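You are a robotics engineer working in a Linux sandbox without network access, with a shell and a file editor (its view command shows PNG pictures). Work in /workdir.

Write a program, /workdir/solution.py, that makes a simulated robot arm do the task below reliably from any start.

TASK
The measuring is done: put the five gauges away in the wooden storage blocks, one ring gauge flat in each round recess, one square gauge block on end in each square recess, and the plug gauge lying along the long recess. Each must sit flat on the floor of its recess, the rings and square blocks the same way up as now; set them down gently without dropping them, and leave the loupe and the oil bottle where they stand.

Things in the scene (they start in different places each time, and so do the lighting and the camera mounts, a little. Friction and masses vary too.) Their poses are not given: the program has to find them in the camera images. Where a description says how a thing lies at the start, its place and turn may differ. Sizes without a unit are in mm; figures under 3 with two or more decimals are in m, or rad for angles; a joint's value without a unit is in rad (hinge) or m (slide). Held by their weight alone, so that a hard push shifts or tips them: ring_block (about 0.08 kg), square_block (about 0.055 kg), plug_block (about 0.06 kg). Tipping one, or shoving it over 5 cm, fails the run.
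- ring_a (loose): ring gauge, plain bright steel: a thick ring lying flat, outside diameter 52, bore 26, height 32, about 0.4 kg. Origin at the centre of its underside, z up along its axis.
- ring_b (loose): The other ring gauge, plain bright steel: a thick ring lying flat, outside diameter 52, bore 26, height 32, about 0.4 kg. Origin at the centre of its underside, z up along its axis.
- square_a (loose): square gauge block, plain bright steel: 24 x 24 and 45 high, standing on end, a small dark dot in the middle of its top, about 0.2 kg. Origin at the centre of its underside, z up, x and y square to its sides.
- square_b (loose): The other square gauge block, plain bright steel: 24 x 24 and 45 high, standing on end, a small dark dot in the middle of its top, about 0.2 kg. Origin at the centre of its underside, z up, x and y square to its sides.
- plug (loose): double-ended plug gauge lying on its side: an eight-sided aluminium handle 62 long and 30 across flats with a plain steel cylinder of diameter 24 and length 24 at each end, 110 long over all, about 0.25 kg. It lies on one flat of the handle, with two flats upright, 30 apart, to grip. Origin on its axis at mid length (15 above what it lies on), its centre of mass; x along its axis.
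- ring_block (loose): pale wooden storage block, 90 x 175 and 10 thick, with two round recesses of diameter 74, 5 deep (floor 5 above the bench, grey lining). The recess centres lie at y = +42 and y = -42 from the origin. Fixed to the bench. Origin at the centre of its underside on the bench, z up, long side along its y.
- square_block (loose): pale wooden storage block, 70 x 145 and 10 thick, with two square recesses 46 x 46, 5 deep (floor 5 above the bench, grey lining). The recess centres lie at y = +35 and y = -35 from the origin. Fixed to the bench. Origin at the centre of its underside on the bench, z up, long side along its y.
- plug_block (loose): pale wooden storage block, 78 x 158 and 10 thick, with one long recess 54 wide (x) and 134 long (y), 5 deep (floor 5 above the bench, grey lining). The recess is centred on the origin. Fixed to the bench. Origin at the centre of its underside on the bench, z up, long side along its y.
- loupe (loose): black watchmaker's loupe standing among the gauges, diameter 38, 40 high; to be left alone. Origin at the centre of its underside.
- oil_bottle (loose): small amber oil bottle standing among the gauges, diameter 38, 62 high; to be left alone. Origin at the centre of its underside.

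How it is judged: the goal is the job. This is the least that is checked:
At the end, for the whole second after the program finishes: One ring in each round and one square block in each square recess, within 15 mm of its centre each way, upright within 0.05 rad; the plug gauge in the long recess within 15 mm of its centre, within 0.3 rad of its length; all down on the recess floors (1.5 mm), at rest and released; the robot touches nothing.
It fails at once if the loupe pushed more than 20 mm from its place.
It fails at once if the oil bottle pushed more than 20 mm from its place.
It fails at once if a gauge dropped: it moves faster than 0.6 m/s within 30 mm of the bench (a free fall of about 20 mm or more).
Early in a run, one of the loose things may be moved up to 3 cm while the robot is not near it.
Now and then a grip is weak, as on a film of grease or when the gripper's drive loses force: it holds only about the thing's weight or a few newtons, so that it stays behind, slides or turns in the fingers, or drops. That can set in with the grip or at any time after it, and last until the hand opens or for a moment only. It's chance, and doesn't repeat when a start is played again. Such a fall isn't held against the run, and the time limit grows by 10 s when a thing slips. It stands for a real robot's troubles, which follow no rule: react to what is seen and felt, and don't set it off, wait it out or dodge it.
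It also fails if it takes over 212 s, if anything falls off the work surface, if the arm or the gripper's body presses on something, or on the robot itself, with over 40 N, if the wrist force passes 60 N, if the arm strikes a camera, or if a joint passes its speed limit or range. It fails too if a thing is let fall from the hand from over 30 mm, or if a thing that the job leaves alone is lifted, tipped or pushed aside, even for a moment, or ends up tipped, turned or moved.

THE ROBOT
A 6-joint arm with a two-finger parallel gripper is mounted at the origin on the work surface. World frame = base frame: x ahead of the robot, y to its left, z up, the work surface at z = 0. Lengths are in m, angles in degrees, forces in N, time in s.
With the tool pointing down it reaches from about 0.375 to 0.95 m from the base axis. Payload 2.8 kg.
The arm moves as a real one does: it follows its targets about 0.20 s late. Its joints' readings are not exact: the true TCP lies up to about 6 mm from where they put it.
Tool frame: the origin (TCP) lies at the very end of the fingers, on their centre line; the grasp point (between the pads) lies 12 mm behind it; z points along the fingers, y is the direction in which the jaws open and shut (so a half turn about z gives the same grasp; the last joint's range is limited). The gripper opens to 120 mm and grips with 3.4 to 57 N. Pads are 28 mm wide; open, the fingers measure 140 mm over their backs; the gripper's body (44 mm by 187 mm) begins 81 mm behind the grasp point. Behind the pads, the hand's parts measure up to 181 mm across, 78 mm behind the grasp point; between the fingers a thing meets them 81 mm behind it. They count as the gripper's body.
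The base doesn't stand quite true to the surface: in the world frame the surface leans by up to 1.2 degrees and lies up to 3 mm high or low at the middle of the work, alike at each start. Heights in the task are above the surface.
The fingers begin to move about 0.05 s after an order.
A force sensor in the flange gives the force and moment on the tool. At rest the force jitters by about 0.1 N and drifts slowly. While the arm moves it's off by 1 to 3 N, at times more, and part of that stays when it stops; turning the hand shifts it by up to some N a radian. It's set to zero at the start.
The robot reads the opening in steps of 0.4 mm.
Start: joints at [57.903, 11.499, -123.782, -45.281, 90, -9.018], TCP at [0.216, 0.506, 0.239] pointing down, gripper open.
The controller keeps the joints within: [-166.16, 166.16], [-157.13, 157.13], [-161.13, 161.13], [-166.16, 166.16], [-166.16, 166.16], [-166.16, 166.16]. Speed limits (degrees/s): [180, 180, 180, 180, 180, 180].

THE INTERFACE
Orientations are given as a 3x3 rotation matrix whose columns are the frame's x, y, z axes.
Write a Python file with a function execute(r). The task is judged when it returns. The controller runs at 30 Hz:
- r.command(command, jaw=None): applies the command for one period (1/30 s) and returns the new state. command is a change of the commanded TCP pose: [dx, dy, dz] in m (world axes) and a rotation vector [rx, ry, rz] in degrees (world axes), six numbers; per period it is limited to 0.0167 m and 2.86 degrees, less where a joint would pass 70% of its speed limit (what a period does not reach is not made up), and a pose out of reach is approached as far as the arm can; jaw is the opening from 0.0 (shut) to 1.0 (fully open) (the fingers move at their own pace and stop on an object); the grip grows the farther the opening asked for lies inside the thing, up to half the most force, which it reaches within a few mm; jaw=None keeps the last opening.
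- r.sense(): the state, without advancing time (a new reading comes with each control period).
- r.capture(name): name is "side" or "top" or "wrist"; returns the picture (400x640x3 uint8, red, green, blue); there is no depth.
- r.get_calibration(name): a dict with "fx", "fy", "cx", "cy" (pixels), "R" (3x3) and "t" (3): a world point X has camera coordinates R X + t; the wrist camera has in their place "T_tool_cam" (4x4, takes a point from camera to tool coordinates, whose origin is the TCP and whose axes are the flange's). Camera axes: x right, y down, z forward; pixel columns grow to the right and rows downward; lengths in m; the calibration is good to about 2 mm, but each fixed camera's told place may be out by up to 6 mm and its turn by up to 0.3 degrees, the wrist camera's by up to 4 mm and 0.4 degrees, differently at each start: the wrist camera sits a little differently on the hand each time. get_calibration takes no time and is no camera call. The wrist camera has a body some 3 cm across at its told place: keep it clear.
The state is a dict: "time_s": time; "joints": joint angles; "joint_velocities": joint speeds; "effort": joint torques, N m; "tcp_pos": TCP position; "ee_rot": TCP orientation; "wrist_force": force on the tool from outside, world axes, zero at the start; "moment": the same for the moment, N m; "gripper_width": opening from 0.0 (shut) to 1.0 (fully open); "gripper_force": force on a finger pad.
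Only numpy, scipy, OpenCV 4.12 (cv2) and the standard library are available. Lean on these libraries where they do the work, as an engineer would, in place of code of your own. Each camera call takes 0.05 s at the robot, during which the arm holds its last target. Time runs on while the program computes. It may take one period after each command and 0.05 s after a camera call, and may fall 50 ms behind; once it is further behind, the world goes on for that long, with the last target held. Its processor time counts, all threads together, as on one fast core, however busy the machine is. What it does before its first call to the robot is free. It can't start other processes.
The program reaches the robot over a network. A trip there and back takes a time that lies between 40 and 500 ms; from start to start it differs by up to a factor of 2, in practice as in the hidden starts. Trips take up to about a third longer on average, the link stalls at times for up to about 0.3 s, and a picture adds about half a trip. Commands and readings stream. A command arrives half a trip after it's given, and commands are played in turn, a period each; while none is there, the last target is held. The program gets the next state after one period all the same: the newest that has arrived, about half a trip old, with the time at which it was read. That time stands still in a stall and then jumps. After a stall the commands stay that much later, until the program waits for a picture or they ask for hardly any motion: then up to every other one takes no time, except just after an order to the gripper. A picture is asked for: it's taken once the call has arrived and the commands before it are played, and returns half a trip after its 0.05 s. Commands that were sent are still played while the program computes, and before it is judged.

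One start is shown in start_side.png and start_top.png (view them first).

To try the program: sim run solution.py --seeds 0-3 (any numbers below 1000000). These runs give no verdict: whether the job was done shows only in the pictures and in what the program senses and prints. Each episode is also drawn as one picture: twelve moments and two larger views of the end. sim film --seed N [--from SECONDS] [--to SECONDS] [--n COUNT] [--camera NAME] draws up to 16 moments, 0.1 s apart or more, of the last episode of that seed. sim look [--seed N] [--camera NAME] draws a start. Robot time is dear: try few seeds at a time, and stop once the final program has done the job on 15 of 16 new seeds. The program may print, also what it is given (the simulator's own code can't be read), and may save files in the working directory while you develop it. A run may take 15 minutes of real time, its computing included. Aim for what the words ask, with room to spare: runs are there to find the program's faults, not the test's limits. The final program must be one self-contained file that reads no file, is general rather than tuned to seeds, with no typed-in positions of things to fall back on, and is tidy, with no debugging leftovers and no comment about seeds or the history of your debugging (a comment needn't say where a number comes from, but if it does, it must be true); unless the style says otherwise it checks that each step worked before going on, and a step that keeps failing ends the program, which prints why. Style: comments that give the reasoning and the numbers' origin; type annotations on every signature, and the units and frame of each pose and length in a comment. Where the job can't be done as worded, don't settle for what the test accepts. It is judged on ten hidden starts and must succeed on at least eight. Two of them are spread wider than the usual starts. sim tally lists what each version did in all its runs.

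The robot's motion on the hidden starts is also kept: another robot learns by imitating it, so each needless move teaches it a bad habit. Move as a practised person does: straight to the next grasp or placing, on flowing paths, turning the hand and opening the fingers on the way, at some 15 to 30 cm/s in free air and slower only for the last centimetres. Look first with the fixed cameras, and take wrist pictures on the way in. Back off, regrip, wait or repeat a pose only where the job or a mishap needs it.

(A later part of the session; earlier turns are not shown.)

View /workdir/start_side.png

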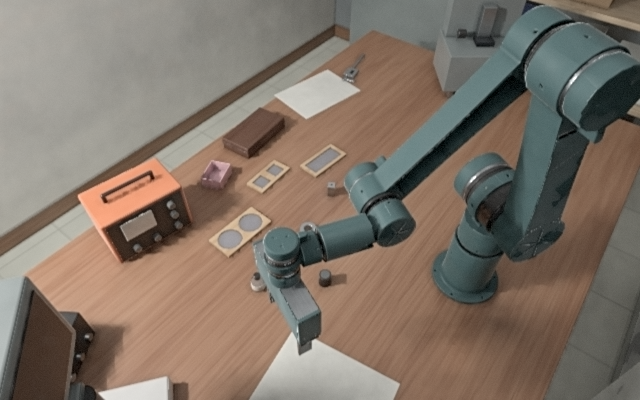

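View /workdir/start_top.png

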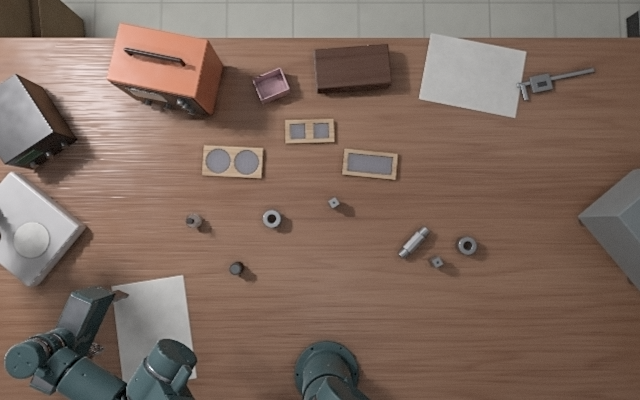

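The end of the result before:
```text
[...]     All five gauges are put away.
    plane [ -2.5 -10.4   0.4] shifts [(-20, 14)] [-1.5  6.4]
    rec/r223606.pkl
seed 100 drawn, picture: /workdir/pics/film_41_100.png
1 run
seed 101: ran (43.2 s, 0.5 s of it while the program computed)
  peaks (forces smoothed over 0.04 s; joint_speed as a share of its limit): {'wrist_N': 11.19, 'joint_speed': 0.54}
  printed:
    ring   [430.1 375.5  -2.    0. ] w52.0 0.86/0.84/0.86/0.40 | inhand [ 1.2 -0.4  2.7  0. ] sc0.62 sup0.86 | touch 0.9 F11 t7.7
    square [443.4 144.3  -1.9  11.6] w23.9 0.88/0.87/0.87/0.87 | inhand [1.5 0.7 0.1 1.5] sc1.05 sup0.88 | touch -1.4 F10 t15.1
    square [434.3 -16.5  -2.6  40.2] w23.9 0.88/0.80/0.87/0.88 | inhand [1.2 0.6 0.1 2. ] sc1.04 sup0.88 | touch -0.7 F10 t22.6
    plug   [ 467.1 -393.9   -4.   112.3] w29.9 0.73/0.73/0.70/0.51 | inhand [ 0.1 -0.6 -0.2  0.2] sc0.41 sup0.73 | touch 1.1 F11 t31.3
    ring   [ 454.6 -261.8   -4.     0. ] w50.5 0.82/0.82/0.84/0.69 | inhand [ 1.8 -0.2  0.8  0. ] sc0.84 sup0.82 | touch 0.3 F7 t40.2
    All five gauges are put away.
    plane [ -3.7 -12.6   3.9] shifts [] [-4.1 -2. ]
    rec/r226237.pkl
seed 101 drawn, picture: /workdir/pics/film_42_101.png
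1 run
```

```bash
cd /workdir && sim run solution.py --seeds 104-111
```

```text
seed 104: ran (52.78 s, 0.4 s of it while the program computed)
  peaks (forces smoothed over 0.04 s; joint_speed as a share of its limit): {'wrist_N': 9.34, 'joint_speed': 0.42}
  printed:
    All five gauges are put away.
seed 105: ran (51.69 s, 0.51 s of it while the program computed)
  peaks (forces smoothed over 0.04 s; joint_speed as a share of its limit): {'wrist_N': 7.66, 'joint_speed': 0.44}
  printed:
    24.9 s: the grip on the square went weak
    All five gauges are put away.
seed 106: ran (49.53 s, 0.32 s of it while the program computed)
  peaks (forces smoothed over 0.04 s; joint_speed as a share of its limit): {'wrist_N': 11.14, 'joint_speed': 0.54}
  printed:
    All five gauges are put away.
seed 107: ran (45.28 s, 0.36 s of it while the program computed)
  peaks (forces smoothed over 0.04 s; joint_speed as a share of its limit): {'wrist_N': 9.18, 'joint_speed': 0.45}
  printed:
    All five gauges are put away.
seed 108: ran (43.58 s, 0.41 s of it while the program computed)
  peaks (forces smoothed over 0.04 s; joint_speed as a share of its limit): {'wrist_N': 9.35, 'joint_speed': 0.38}
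  printed:
    All five gauges are put away.
seed 109: ran (46.64 s, 0.39 s of it while the program computed)
  peaks (forces smoothed over 0.04 s; joint_speed as a share of its limit): {'wrist_N': 8.99, 'joint_speed': 0.28}
  printed:
    All five gauges are put away.
seed 110: ran (46.07 s, 0.33 s of it while the program computed)
  peaks (forces smoothed over 0.04 s; joint_speed as a share of its limit): {'wrist_N': 9.73, 'joint_speed': 0.49}
  printed:
    All five gauges are put away.
seed 111: ran (46.74 s, 0.62 s of it while the program computed)
  peaks (forces smoothed over 0.04 s; joint_speed as a share of its limit): {'wrist_N': 15.21, 'joint_speed': 0.53}
  printed:
    20.7 s: the plug slipped out of the fingers
    All five gauges are put away.
seed 104 drawn, picture: /workdir/pics/film_50_104.png
seed 105 drawn, picture: /workdir/pics/film_50_105.png
seed 106 drawn, picture: /workdir/pics/film_50_106.png
seed 107 drawn, picture: /workdir/pics/film_50_107.png
seed 108 drawn, picture: /workdir/pics/film_50_108.png
seed 109 drawn, picture: /workdir/pics/film_50_109.png
seed 110 drawn, picture: /workdir/pics/film_50_110.png
seed 111 drawn, picture: /workdir/pics/film_50_111.png
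8 run
```

```bash
cd /workdir && cat > ends.py <<'EOF'
import cv2,sys,glob,numpy as np
t=[]
for s in sys.argv[1:]:
    f=sorted(glob.glob(f'pics/film_*_{s}.png'))[-1]; im=cv2.imread(f)[675:]
    top=cv2.resize(im[90:330,690:1110],(630,360),interpolation=cv2.INTER_CUBIC); w=cv2.resize(im[:,:600],(480,360),interpolation=cv2.INTER_AREA)
    x=np.hstack([w,top]); cv2.putText(x,s,(490,25),0,.8,(0,255,255),2); t.append(x)
cv2.imwrite('m1.png',np.vstack(t[:4]));  cv2.imwrite('m2.png',np.vstack(t[4:] or t))
EOF
python3 ends.py 104 105 106 107 108 109 110 111
```

View /workdir/m1.png

View /workdir/m2.png

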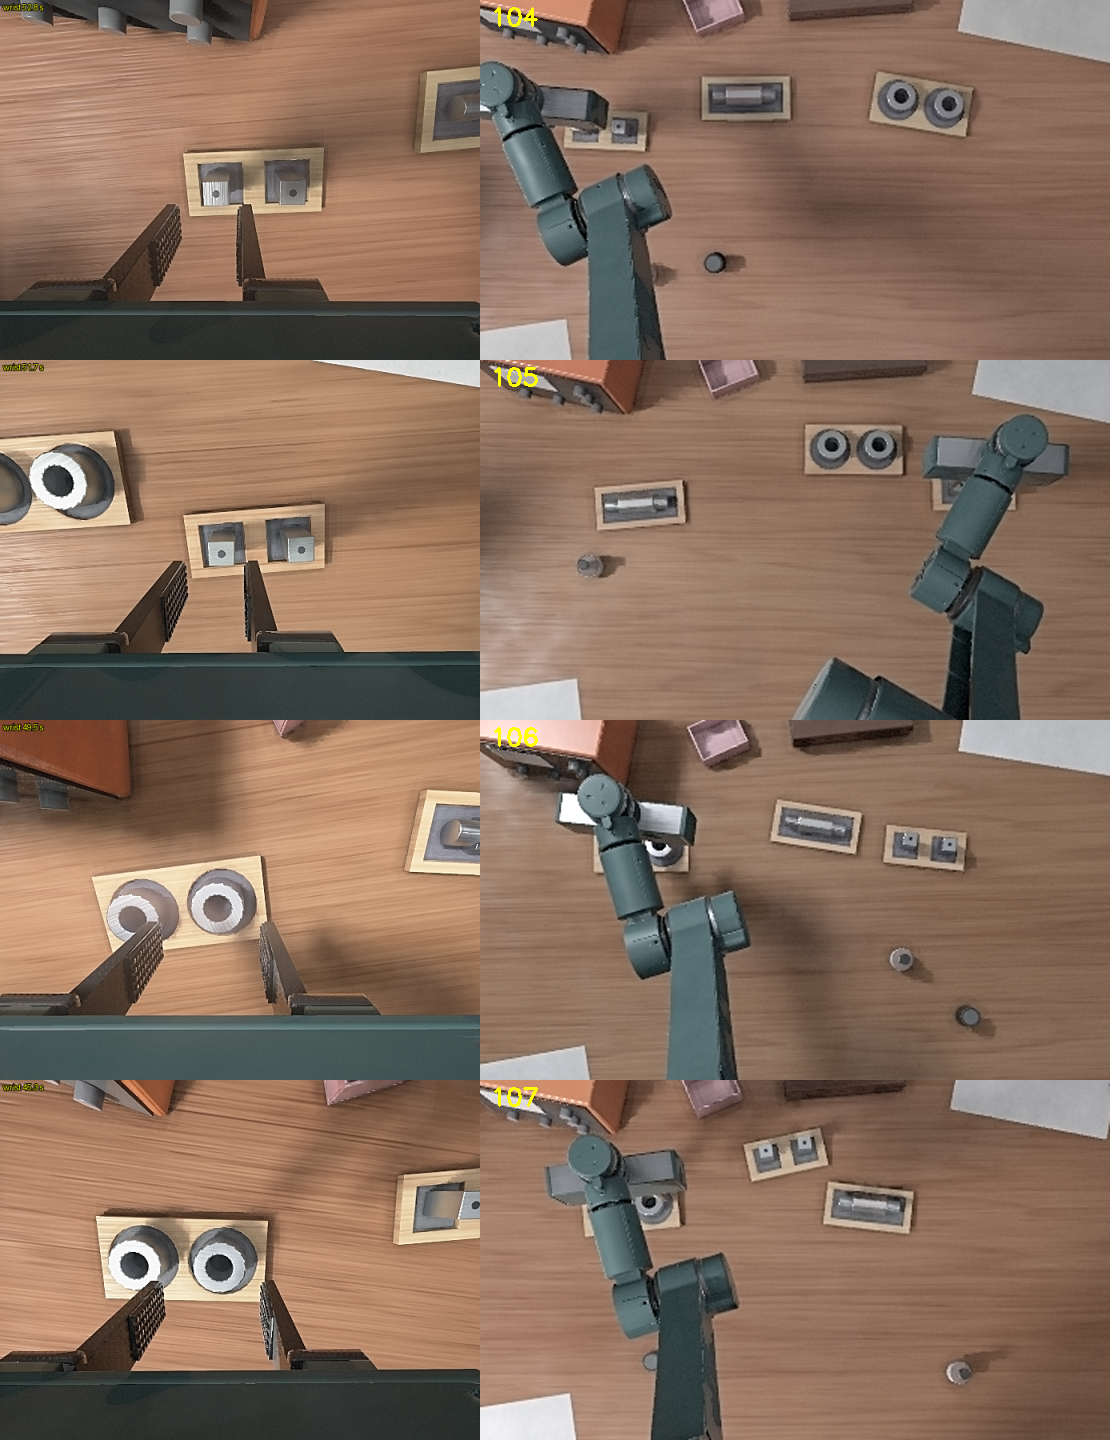

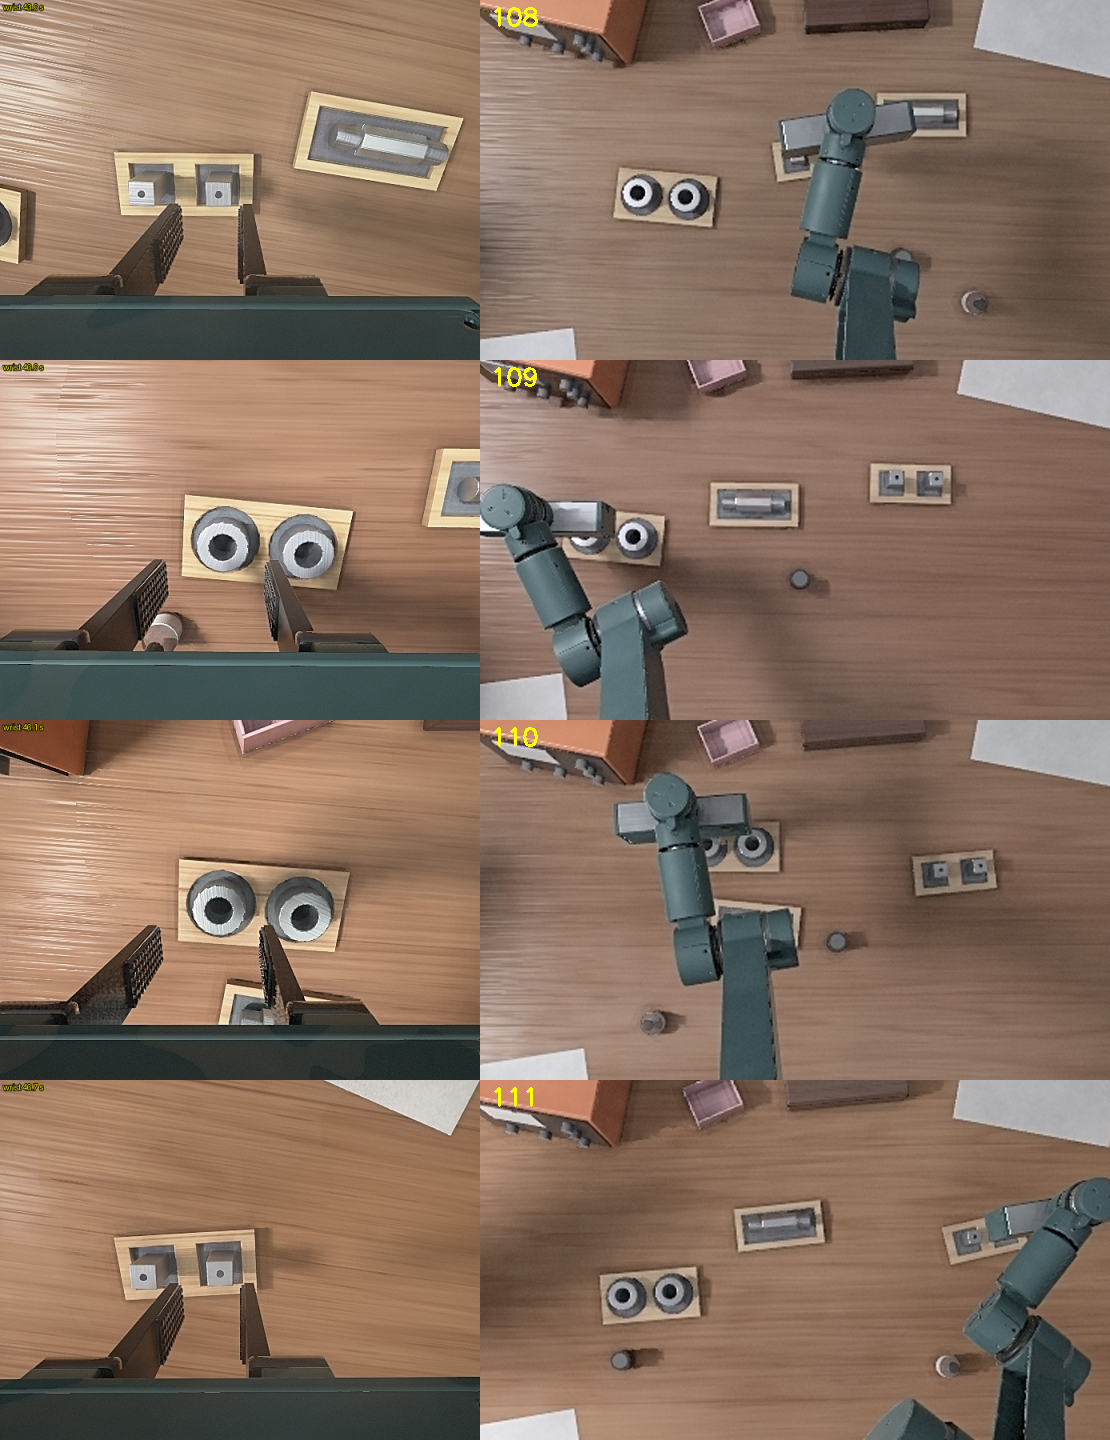

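```bash
cd /workdir && sim film --seed 111 --from 16 --to 24 --n 16 --camera wrist; sim film --seed 110 --from 22 --to 44 --n 12 --camera top; sim run solution.py --seeds 112-119; python3 ends.py 112 113 114 115 116 117 118 119; sim tally | tail -4
```

```text
picture: /workdir/pics/part_4_111.png
picture: /workdir/pics/part_5_110.png
seed 112: ran (41.93 s, 0.42 s of it while the program computed)
  peaks (forces smoothed over 0.04 s; joint_speed as a share of its limit): {'wrist_N': 10.39, 'joint_speed': 0.25}
  printed:
    All five gauges are put away.
seed 113: ran (46.65 s, 0.35 s of it while the program computed)
  peaks (forces smoothed over 0.04 s; joint_speed as a share of its limit): {'wrist_N': 11.56, 'joint_speed': 0.41}
  printed:
    All five gauges are put away.
seed 114: ran (52.43 s, 0.55 s of it while the program computed)
  peaks (forces smoothed over 0.04 s; joint_speed as a share of its limit): {'wrist_N': 28.67, 'joint_speed': 0.39}
  printed:
    41.5 s: the grip on the ring went weak
    All five gauges are put away.
seed 115: ran (43.23 s, 0.49 s of it while the program computed)
  peaks (forces smoothed over 0.04 s; joint_speed as a share of its limit): {'wrist_N': 9.69, 'joint_speed': 0.42}
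  printed:
    All five gauges are put away.
seed 116: ran (43.88 s, 0.39 s of it while the program computed)
  peaks (forces smoothed over 0.04 s; joint_speed as a share of its limit): {'wrist_N': 9.34, 'joint_speed': 0.56}
  printed:
    All five gauges are put away.
seed 117: ran (48.39 s, 0.34 s of it while the program computed)
  peaks (forces smoothed over 0.04 s; joint_speed as a share of its limit): {'wrist_N': 11.24, 'joint_speed': 0.49}
  printed:
    All five gauges are put away.
seed 118: ran (54.2 s, 0.5 s of it while the program computed)
  peaks (forces smoothed over 0.04 s; joint_speed as a share of its limit): {'wrist_N': 9.7, 'joint_speed': 0.39}
  printed:
    44.0 s: the grip on the square went weak
    All five gauges are put away.
seed 119: ran (49.16 s, 0.47 s of it while the program computed)
  peaks (forces smoothed over 0.04 s; joint_speed as a share of its limit): {'wrist_N': 9.59, 'joint_speed': 0.55}
  printed:
    All five gauges are put away.
seed 112 drawn, picture: /workdir/pics/film_58_112.png
seed 113 drawn, picture: /workdir/pics/film_58_113.png
seed 114 drawn, picture: /workdir/pics/film_58_114.png
seed 115 drawn, picture: /workdir/pics/film_58_115.png
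seed 116 drawn, picture: /workdir/pics/film_58_116.png
seed 117 drawn, picture: /workdir/pics/film_58_117.png
seed 118 drawn, picture: /workdir/pics/film_58_118.png
seed 119 drawn, picture: /workdir/pics/film_58_119.png
8 run
version 14, solution.py: 4 runs, on seeds 100-103; peak wrist force 63 N, highest fall 0 mm, largest shift of a thing to be left alone 0 mm
version 15, dev.py: 1 runs, on seeds 100; peak wrist force 25 N, highest fall 0 mm, largest shift of a thing to be left alone 0 mm
version 16, dev.py: 1 runs, on seeds 101; peak wrist force 11 N, highest fall 0 mm, largest shift of a thing to be left alone 0 mm
version 17, solution.py as it stands: 16 runs, on seeds 104-119; peak wrist force 29 N, highest fall 0 mm, largest shift of a thing to be left alone 0 mm
```

View /workdir/m1.png

View /workdir/m2.png

View /workdir/pics/part_4_111.png

View /workdir/pics/part_5_110.png

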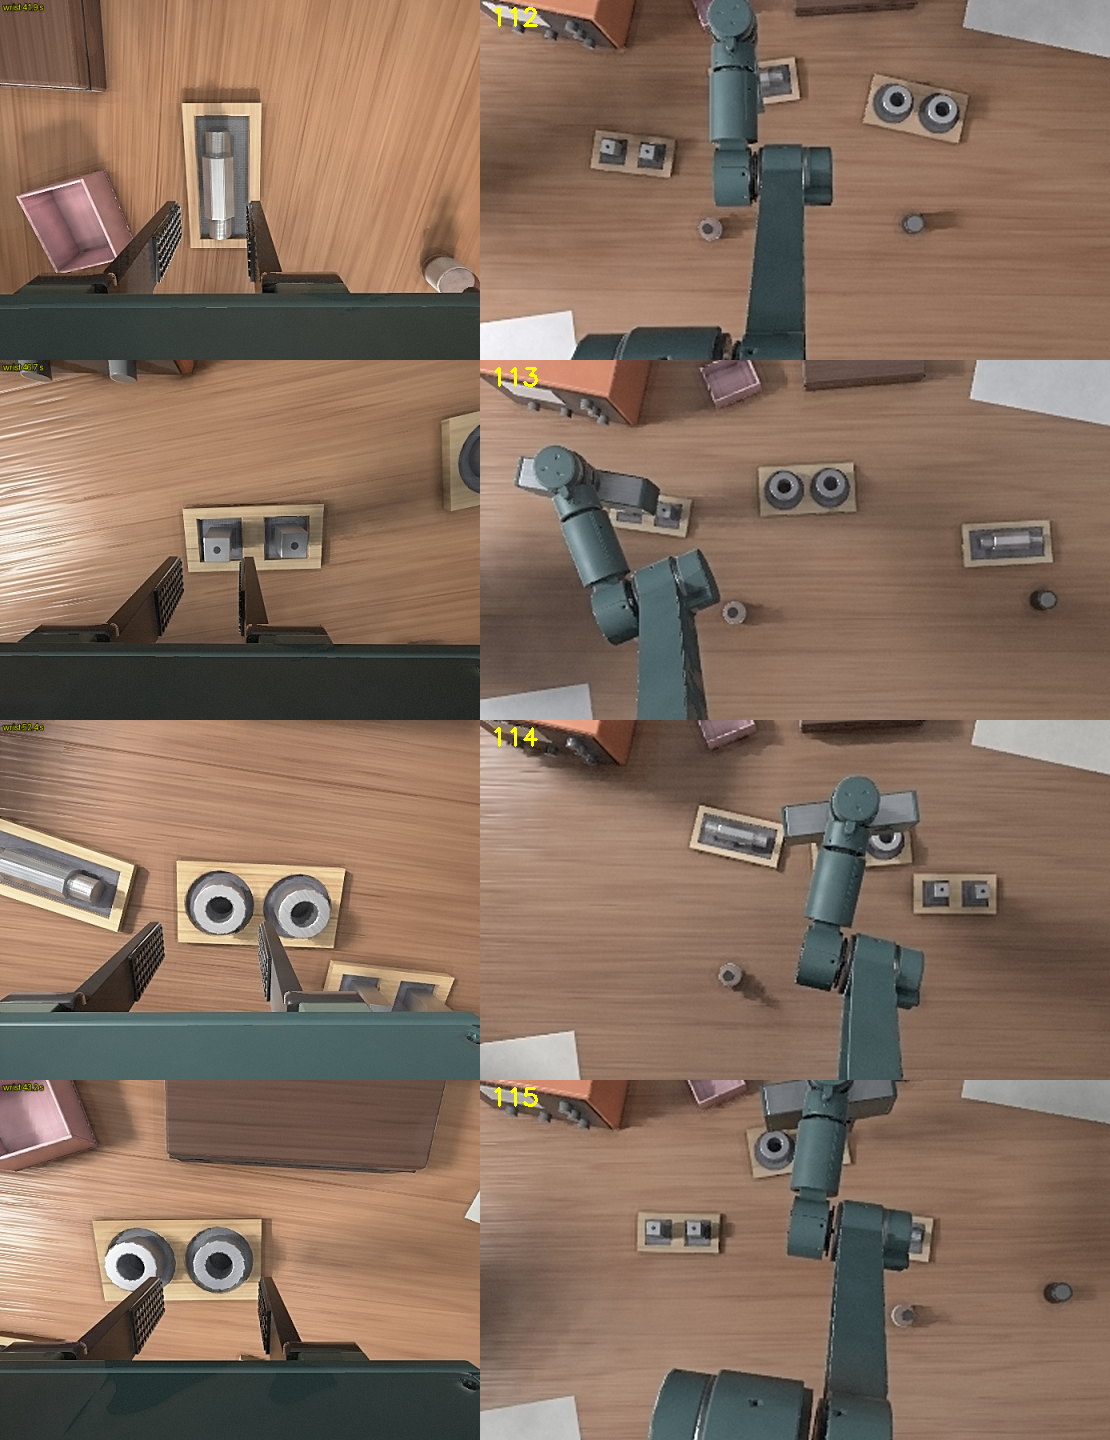

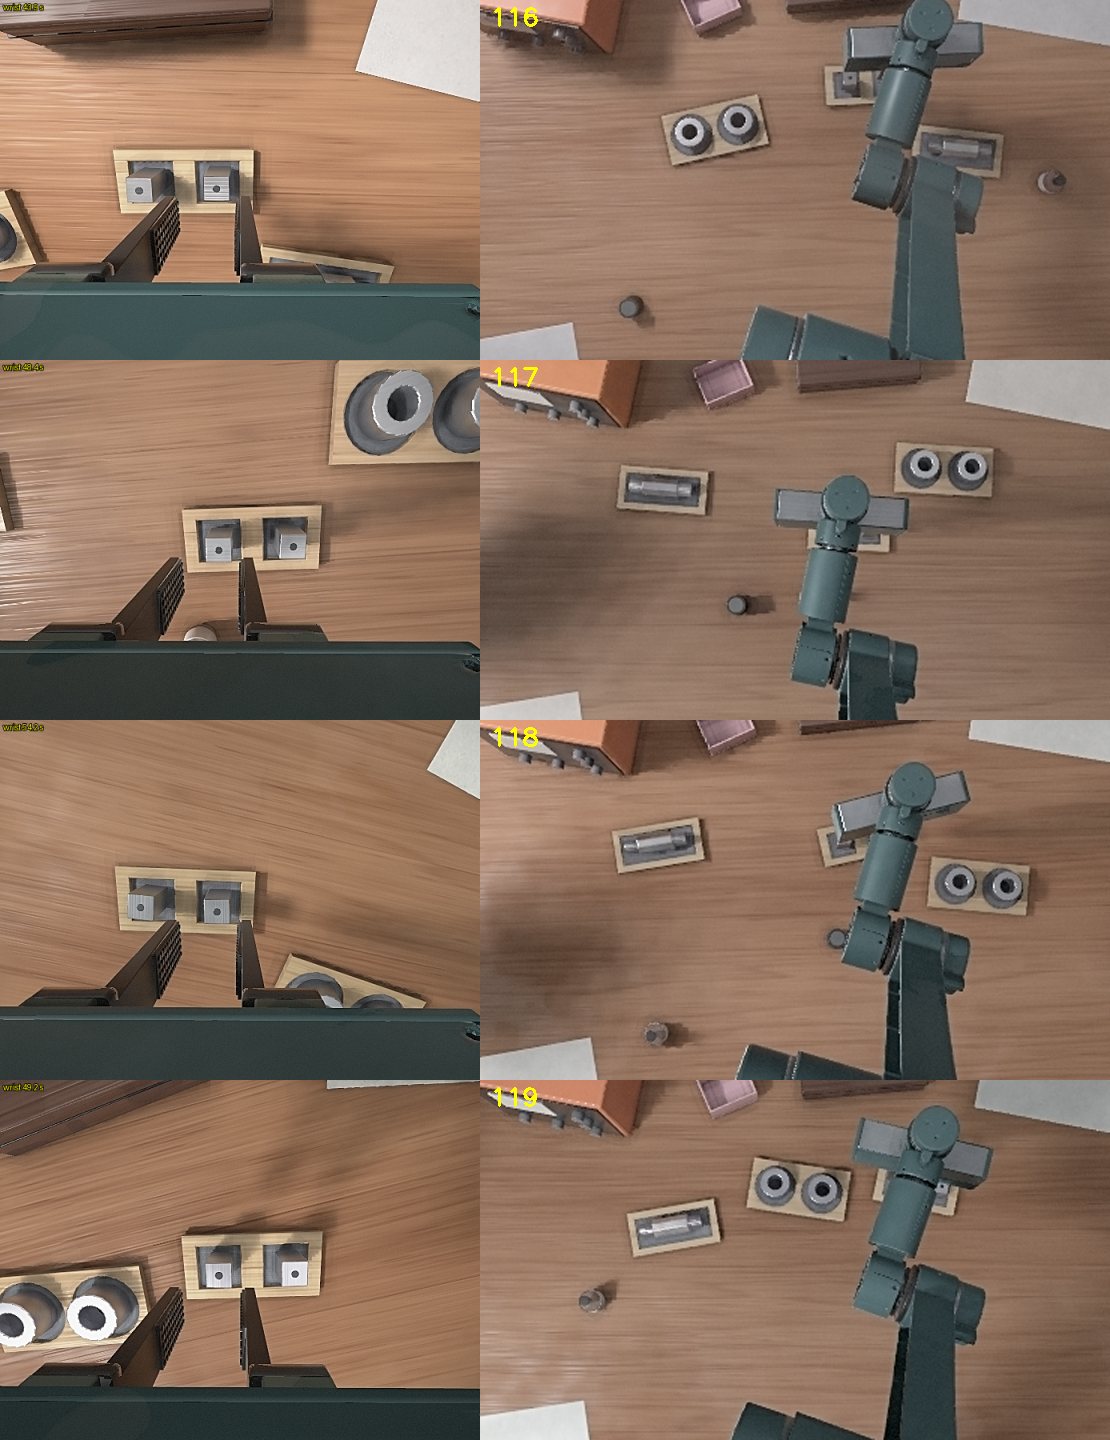

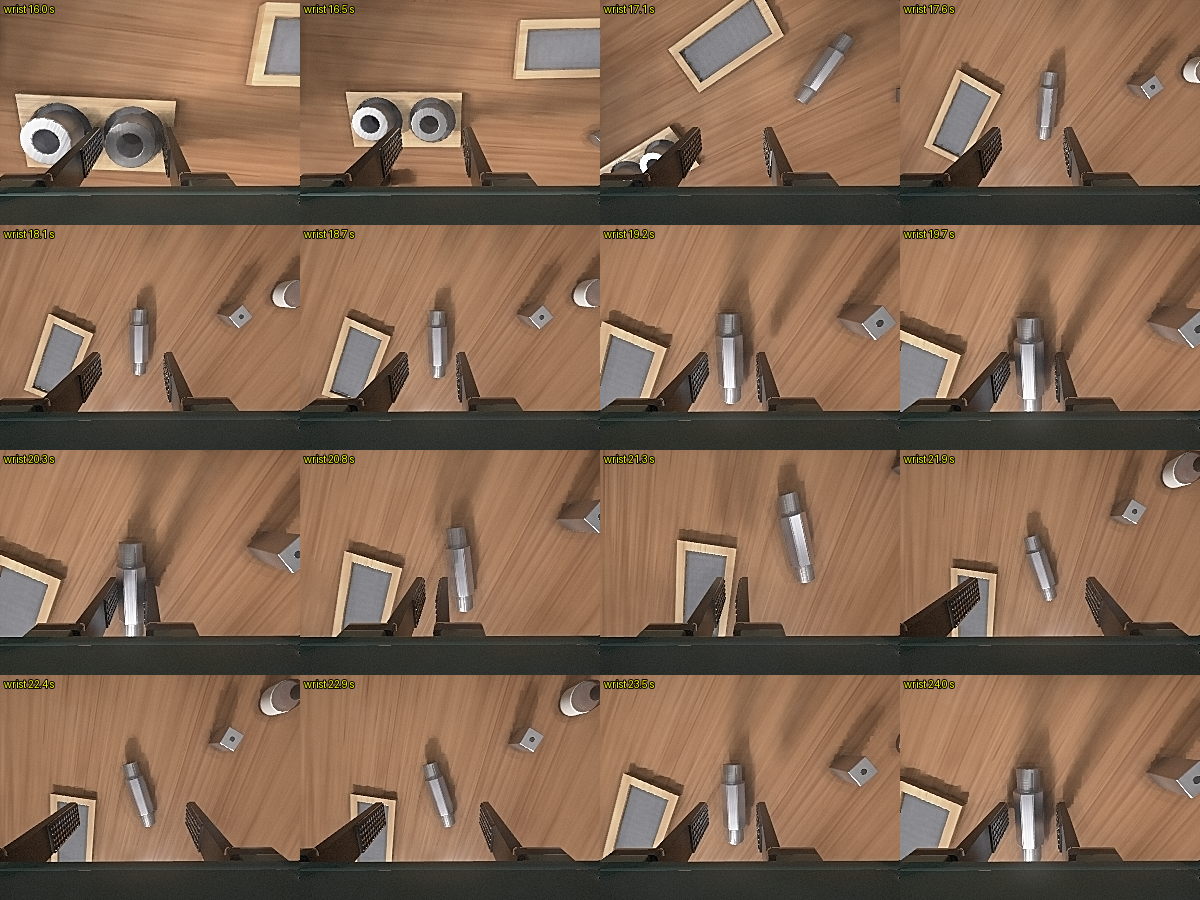

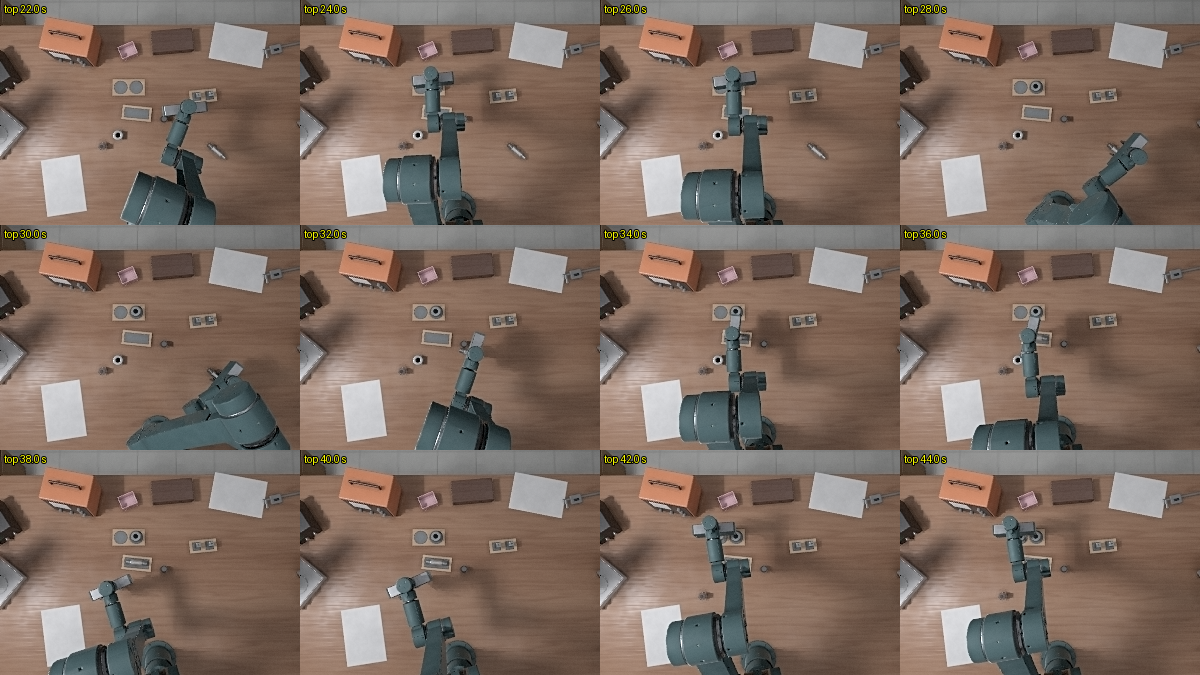

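```bash
cd /workdir && sim film --seed 115 --from 20 --to 42 --n 12 --camera top; grep -n -i -E "seed|debug|todo|open\(|pickle|imwrite|print\(" solution.py; wc -l solution.py
```

View /workdir/pics/part_6_115.png

```text
picture: /workdir/pics/part_6_115.png
1126:                print(f"{self.arm.state['time_s']:.1f} s: {why}")
1154:                    print(f"{self.arm.state['time_s']:.1f} s: a stored {gauge.kind.name} needs a closer look")
1165:        print("All five gauges are put away.")
1167:        print(f"Stopped: {why}.")
1167 solution.py
```

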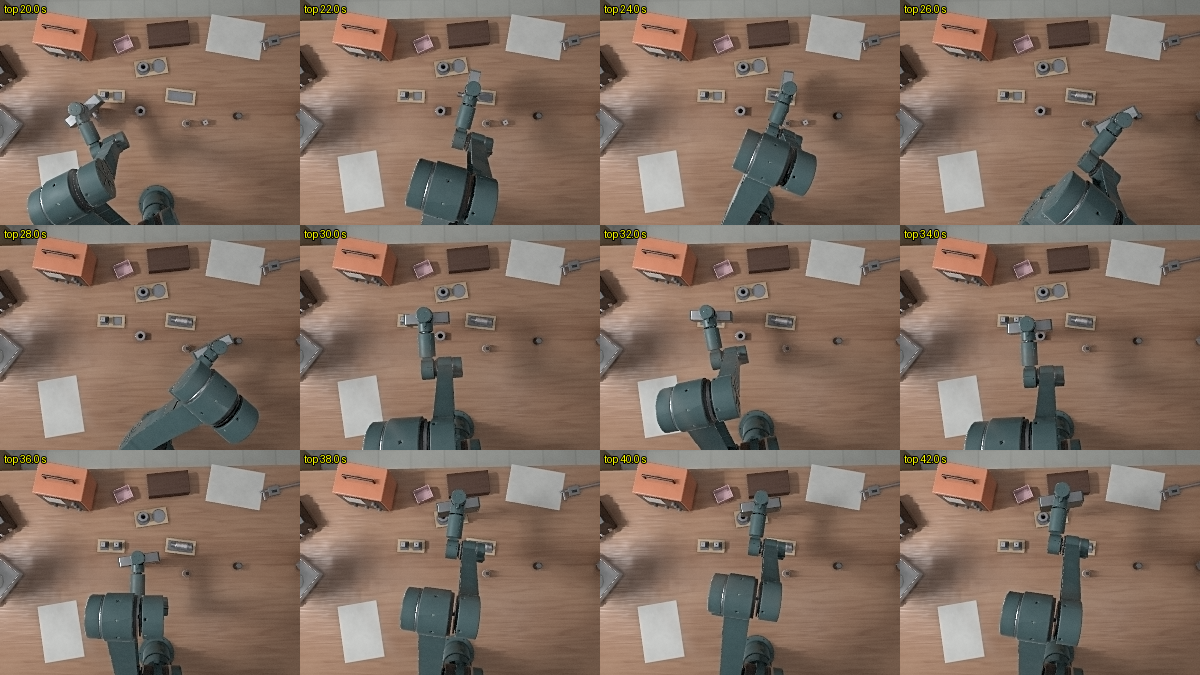

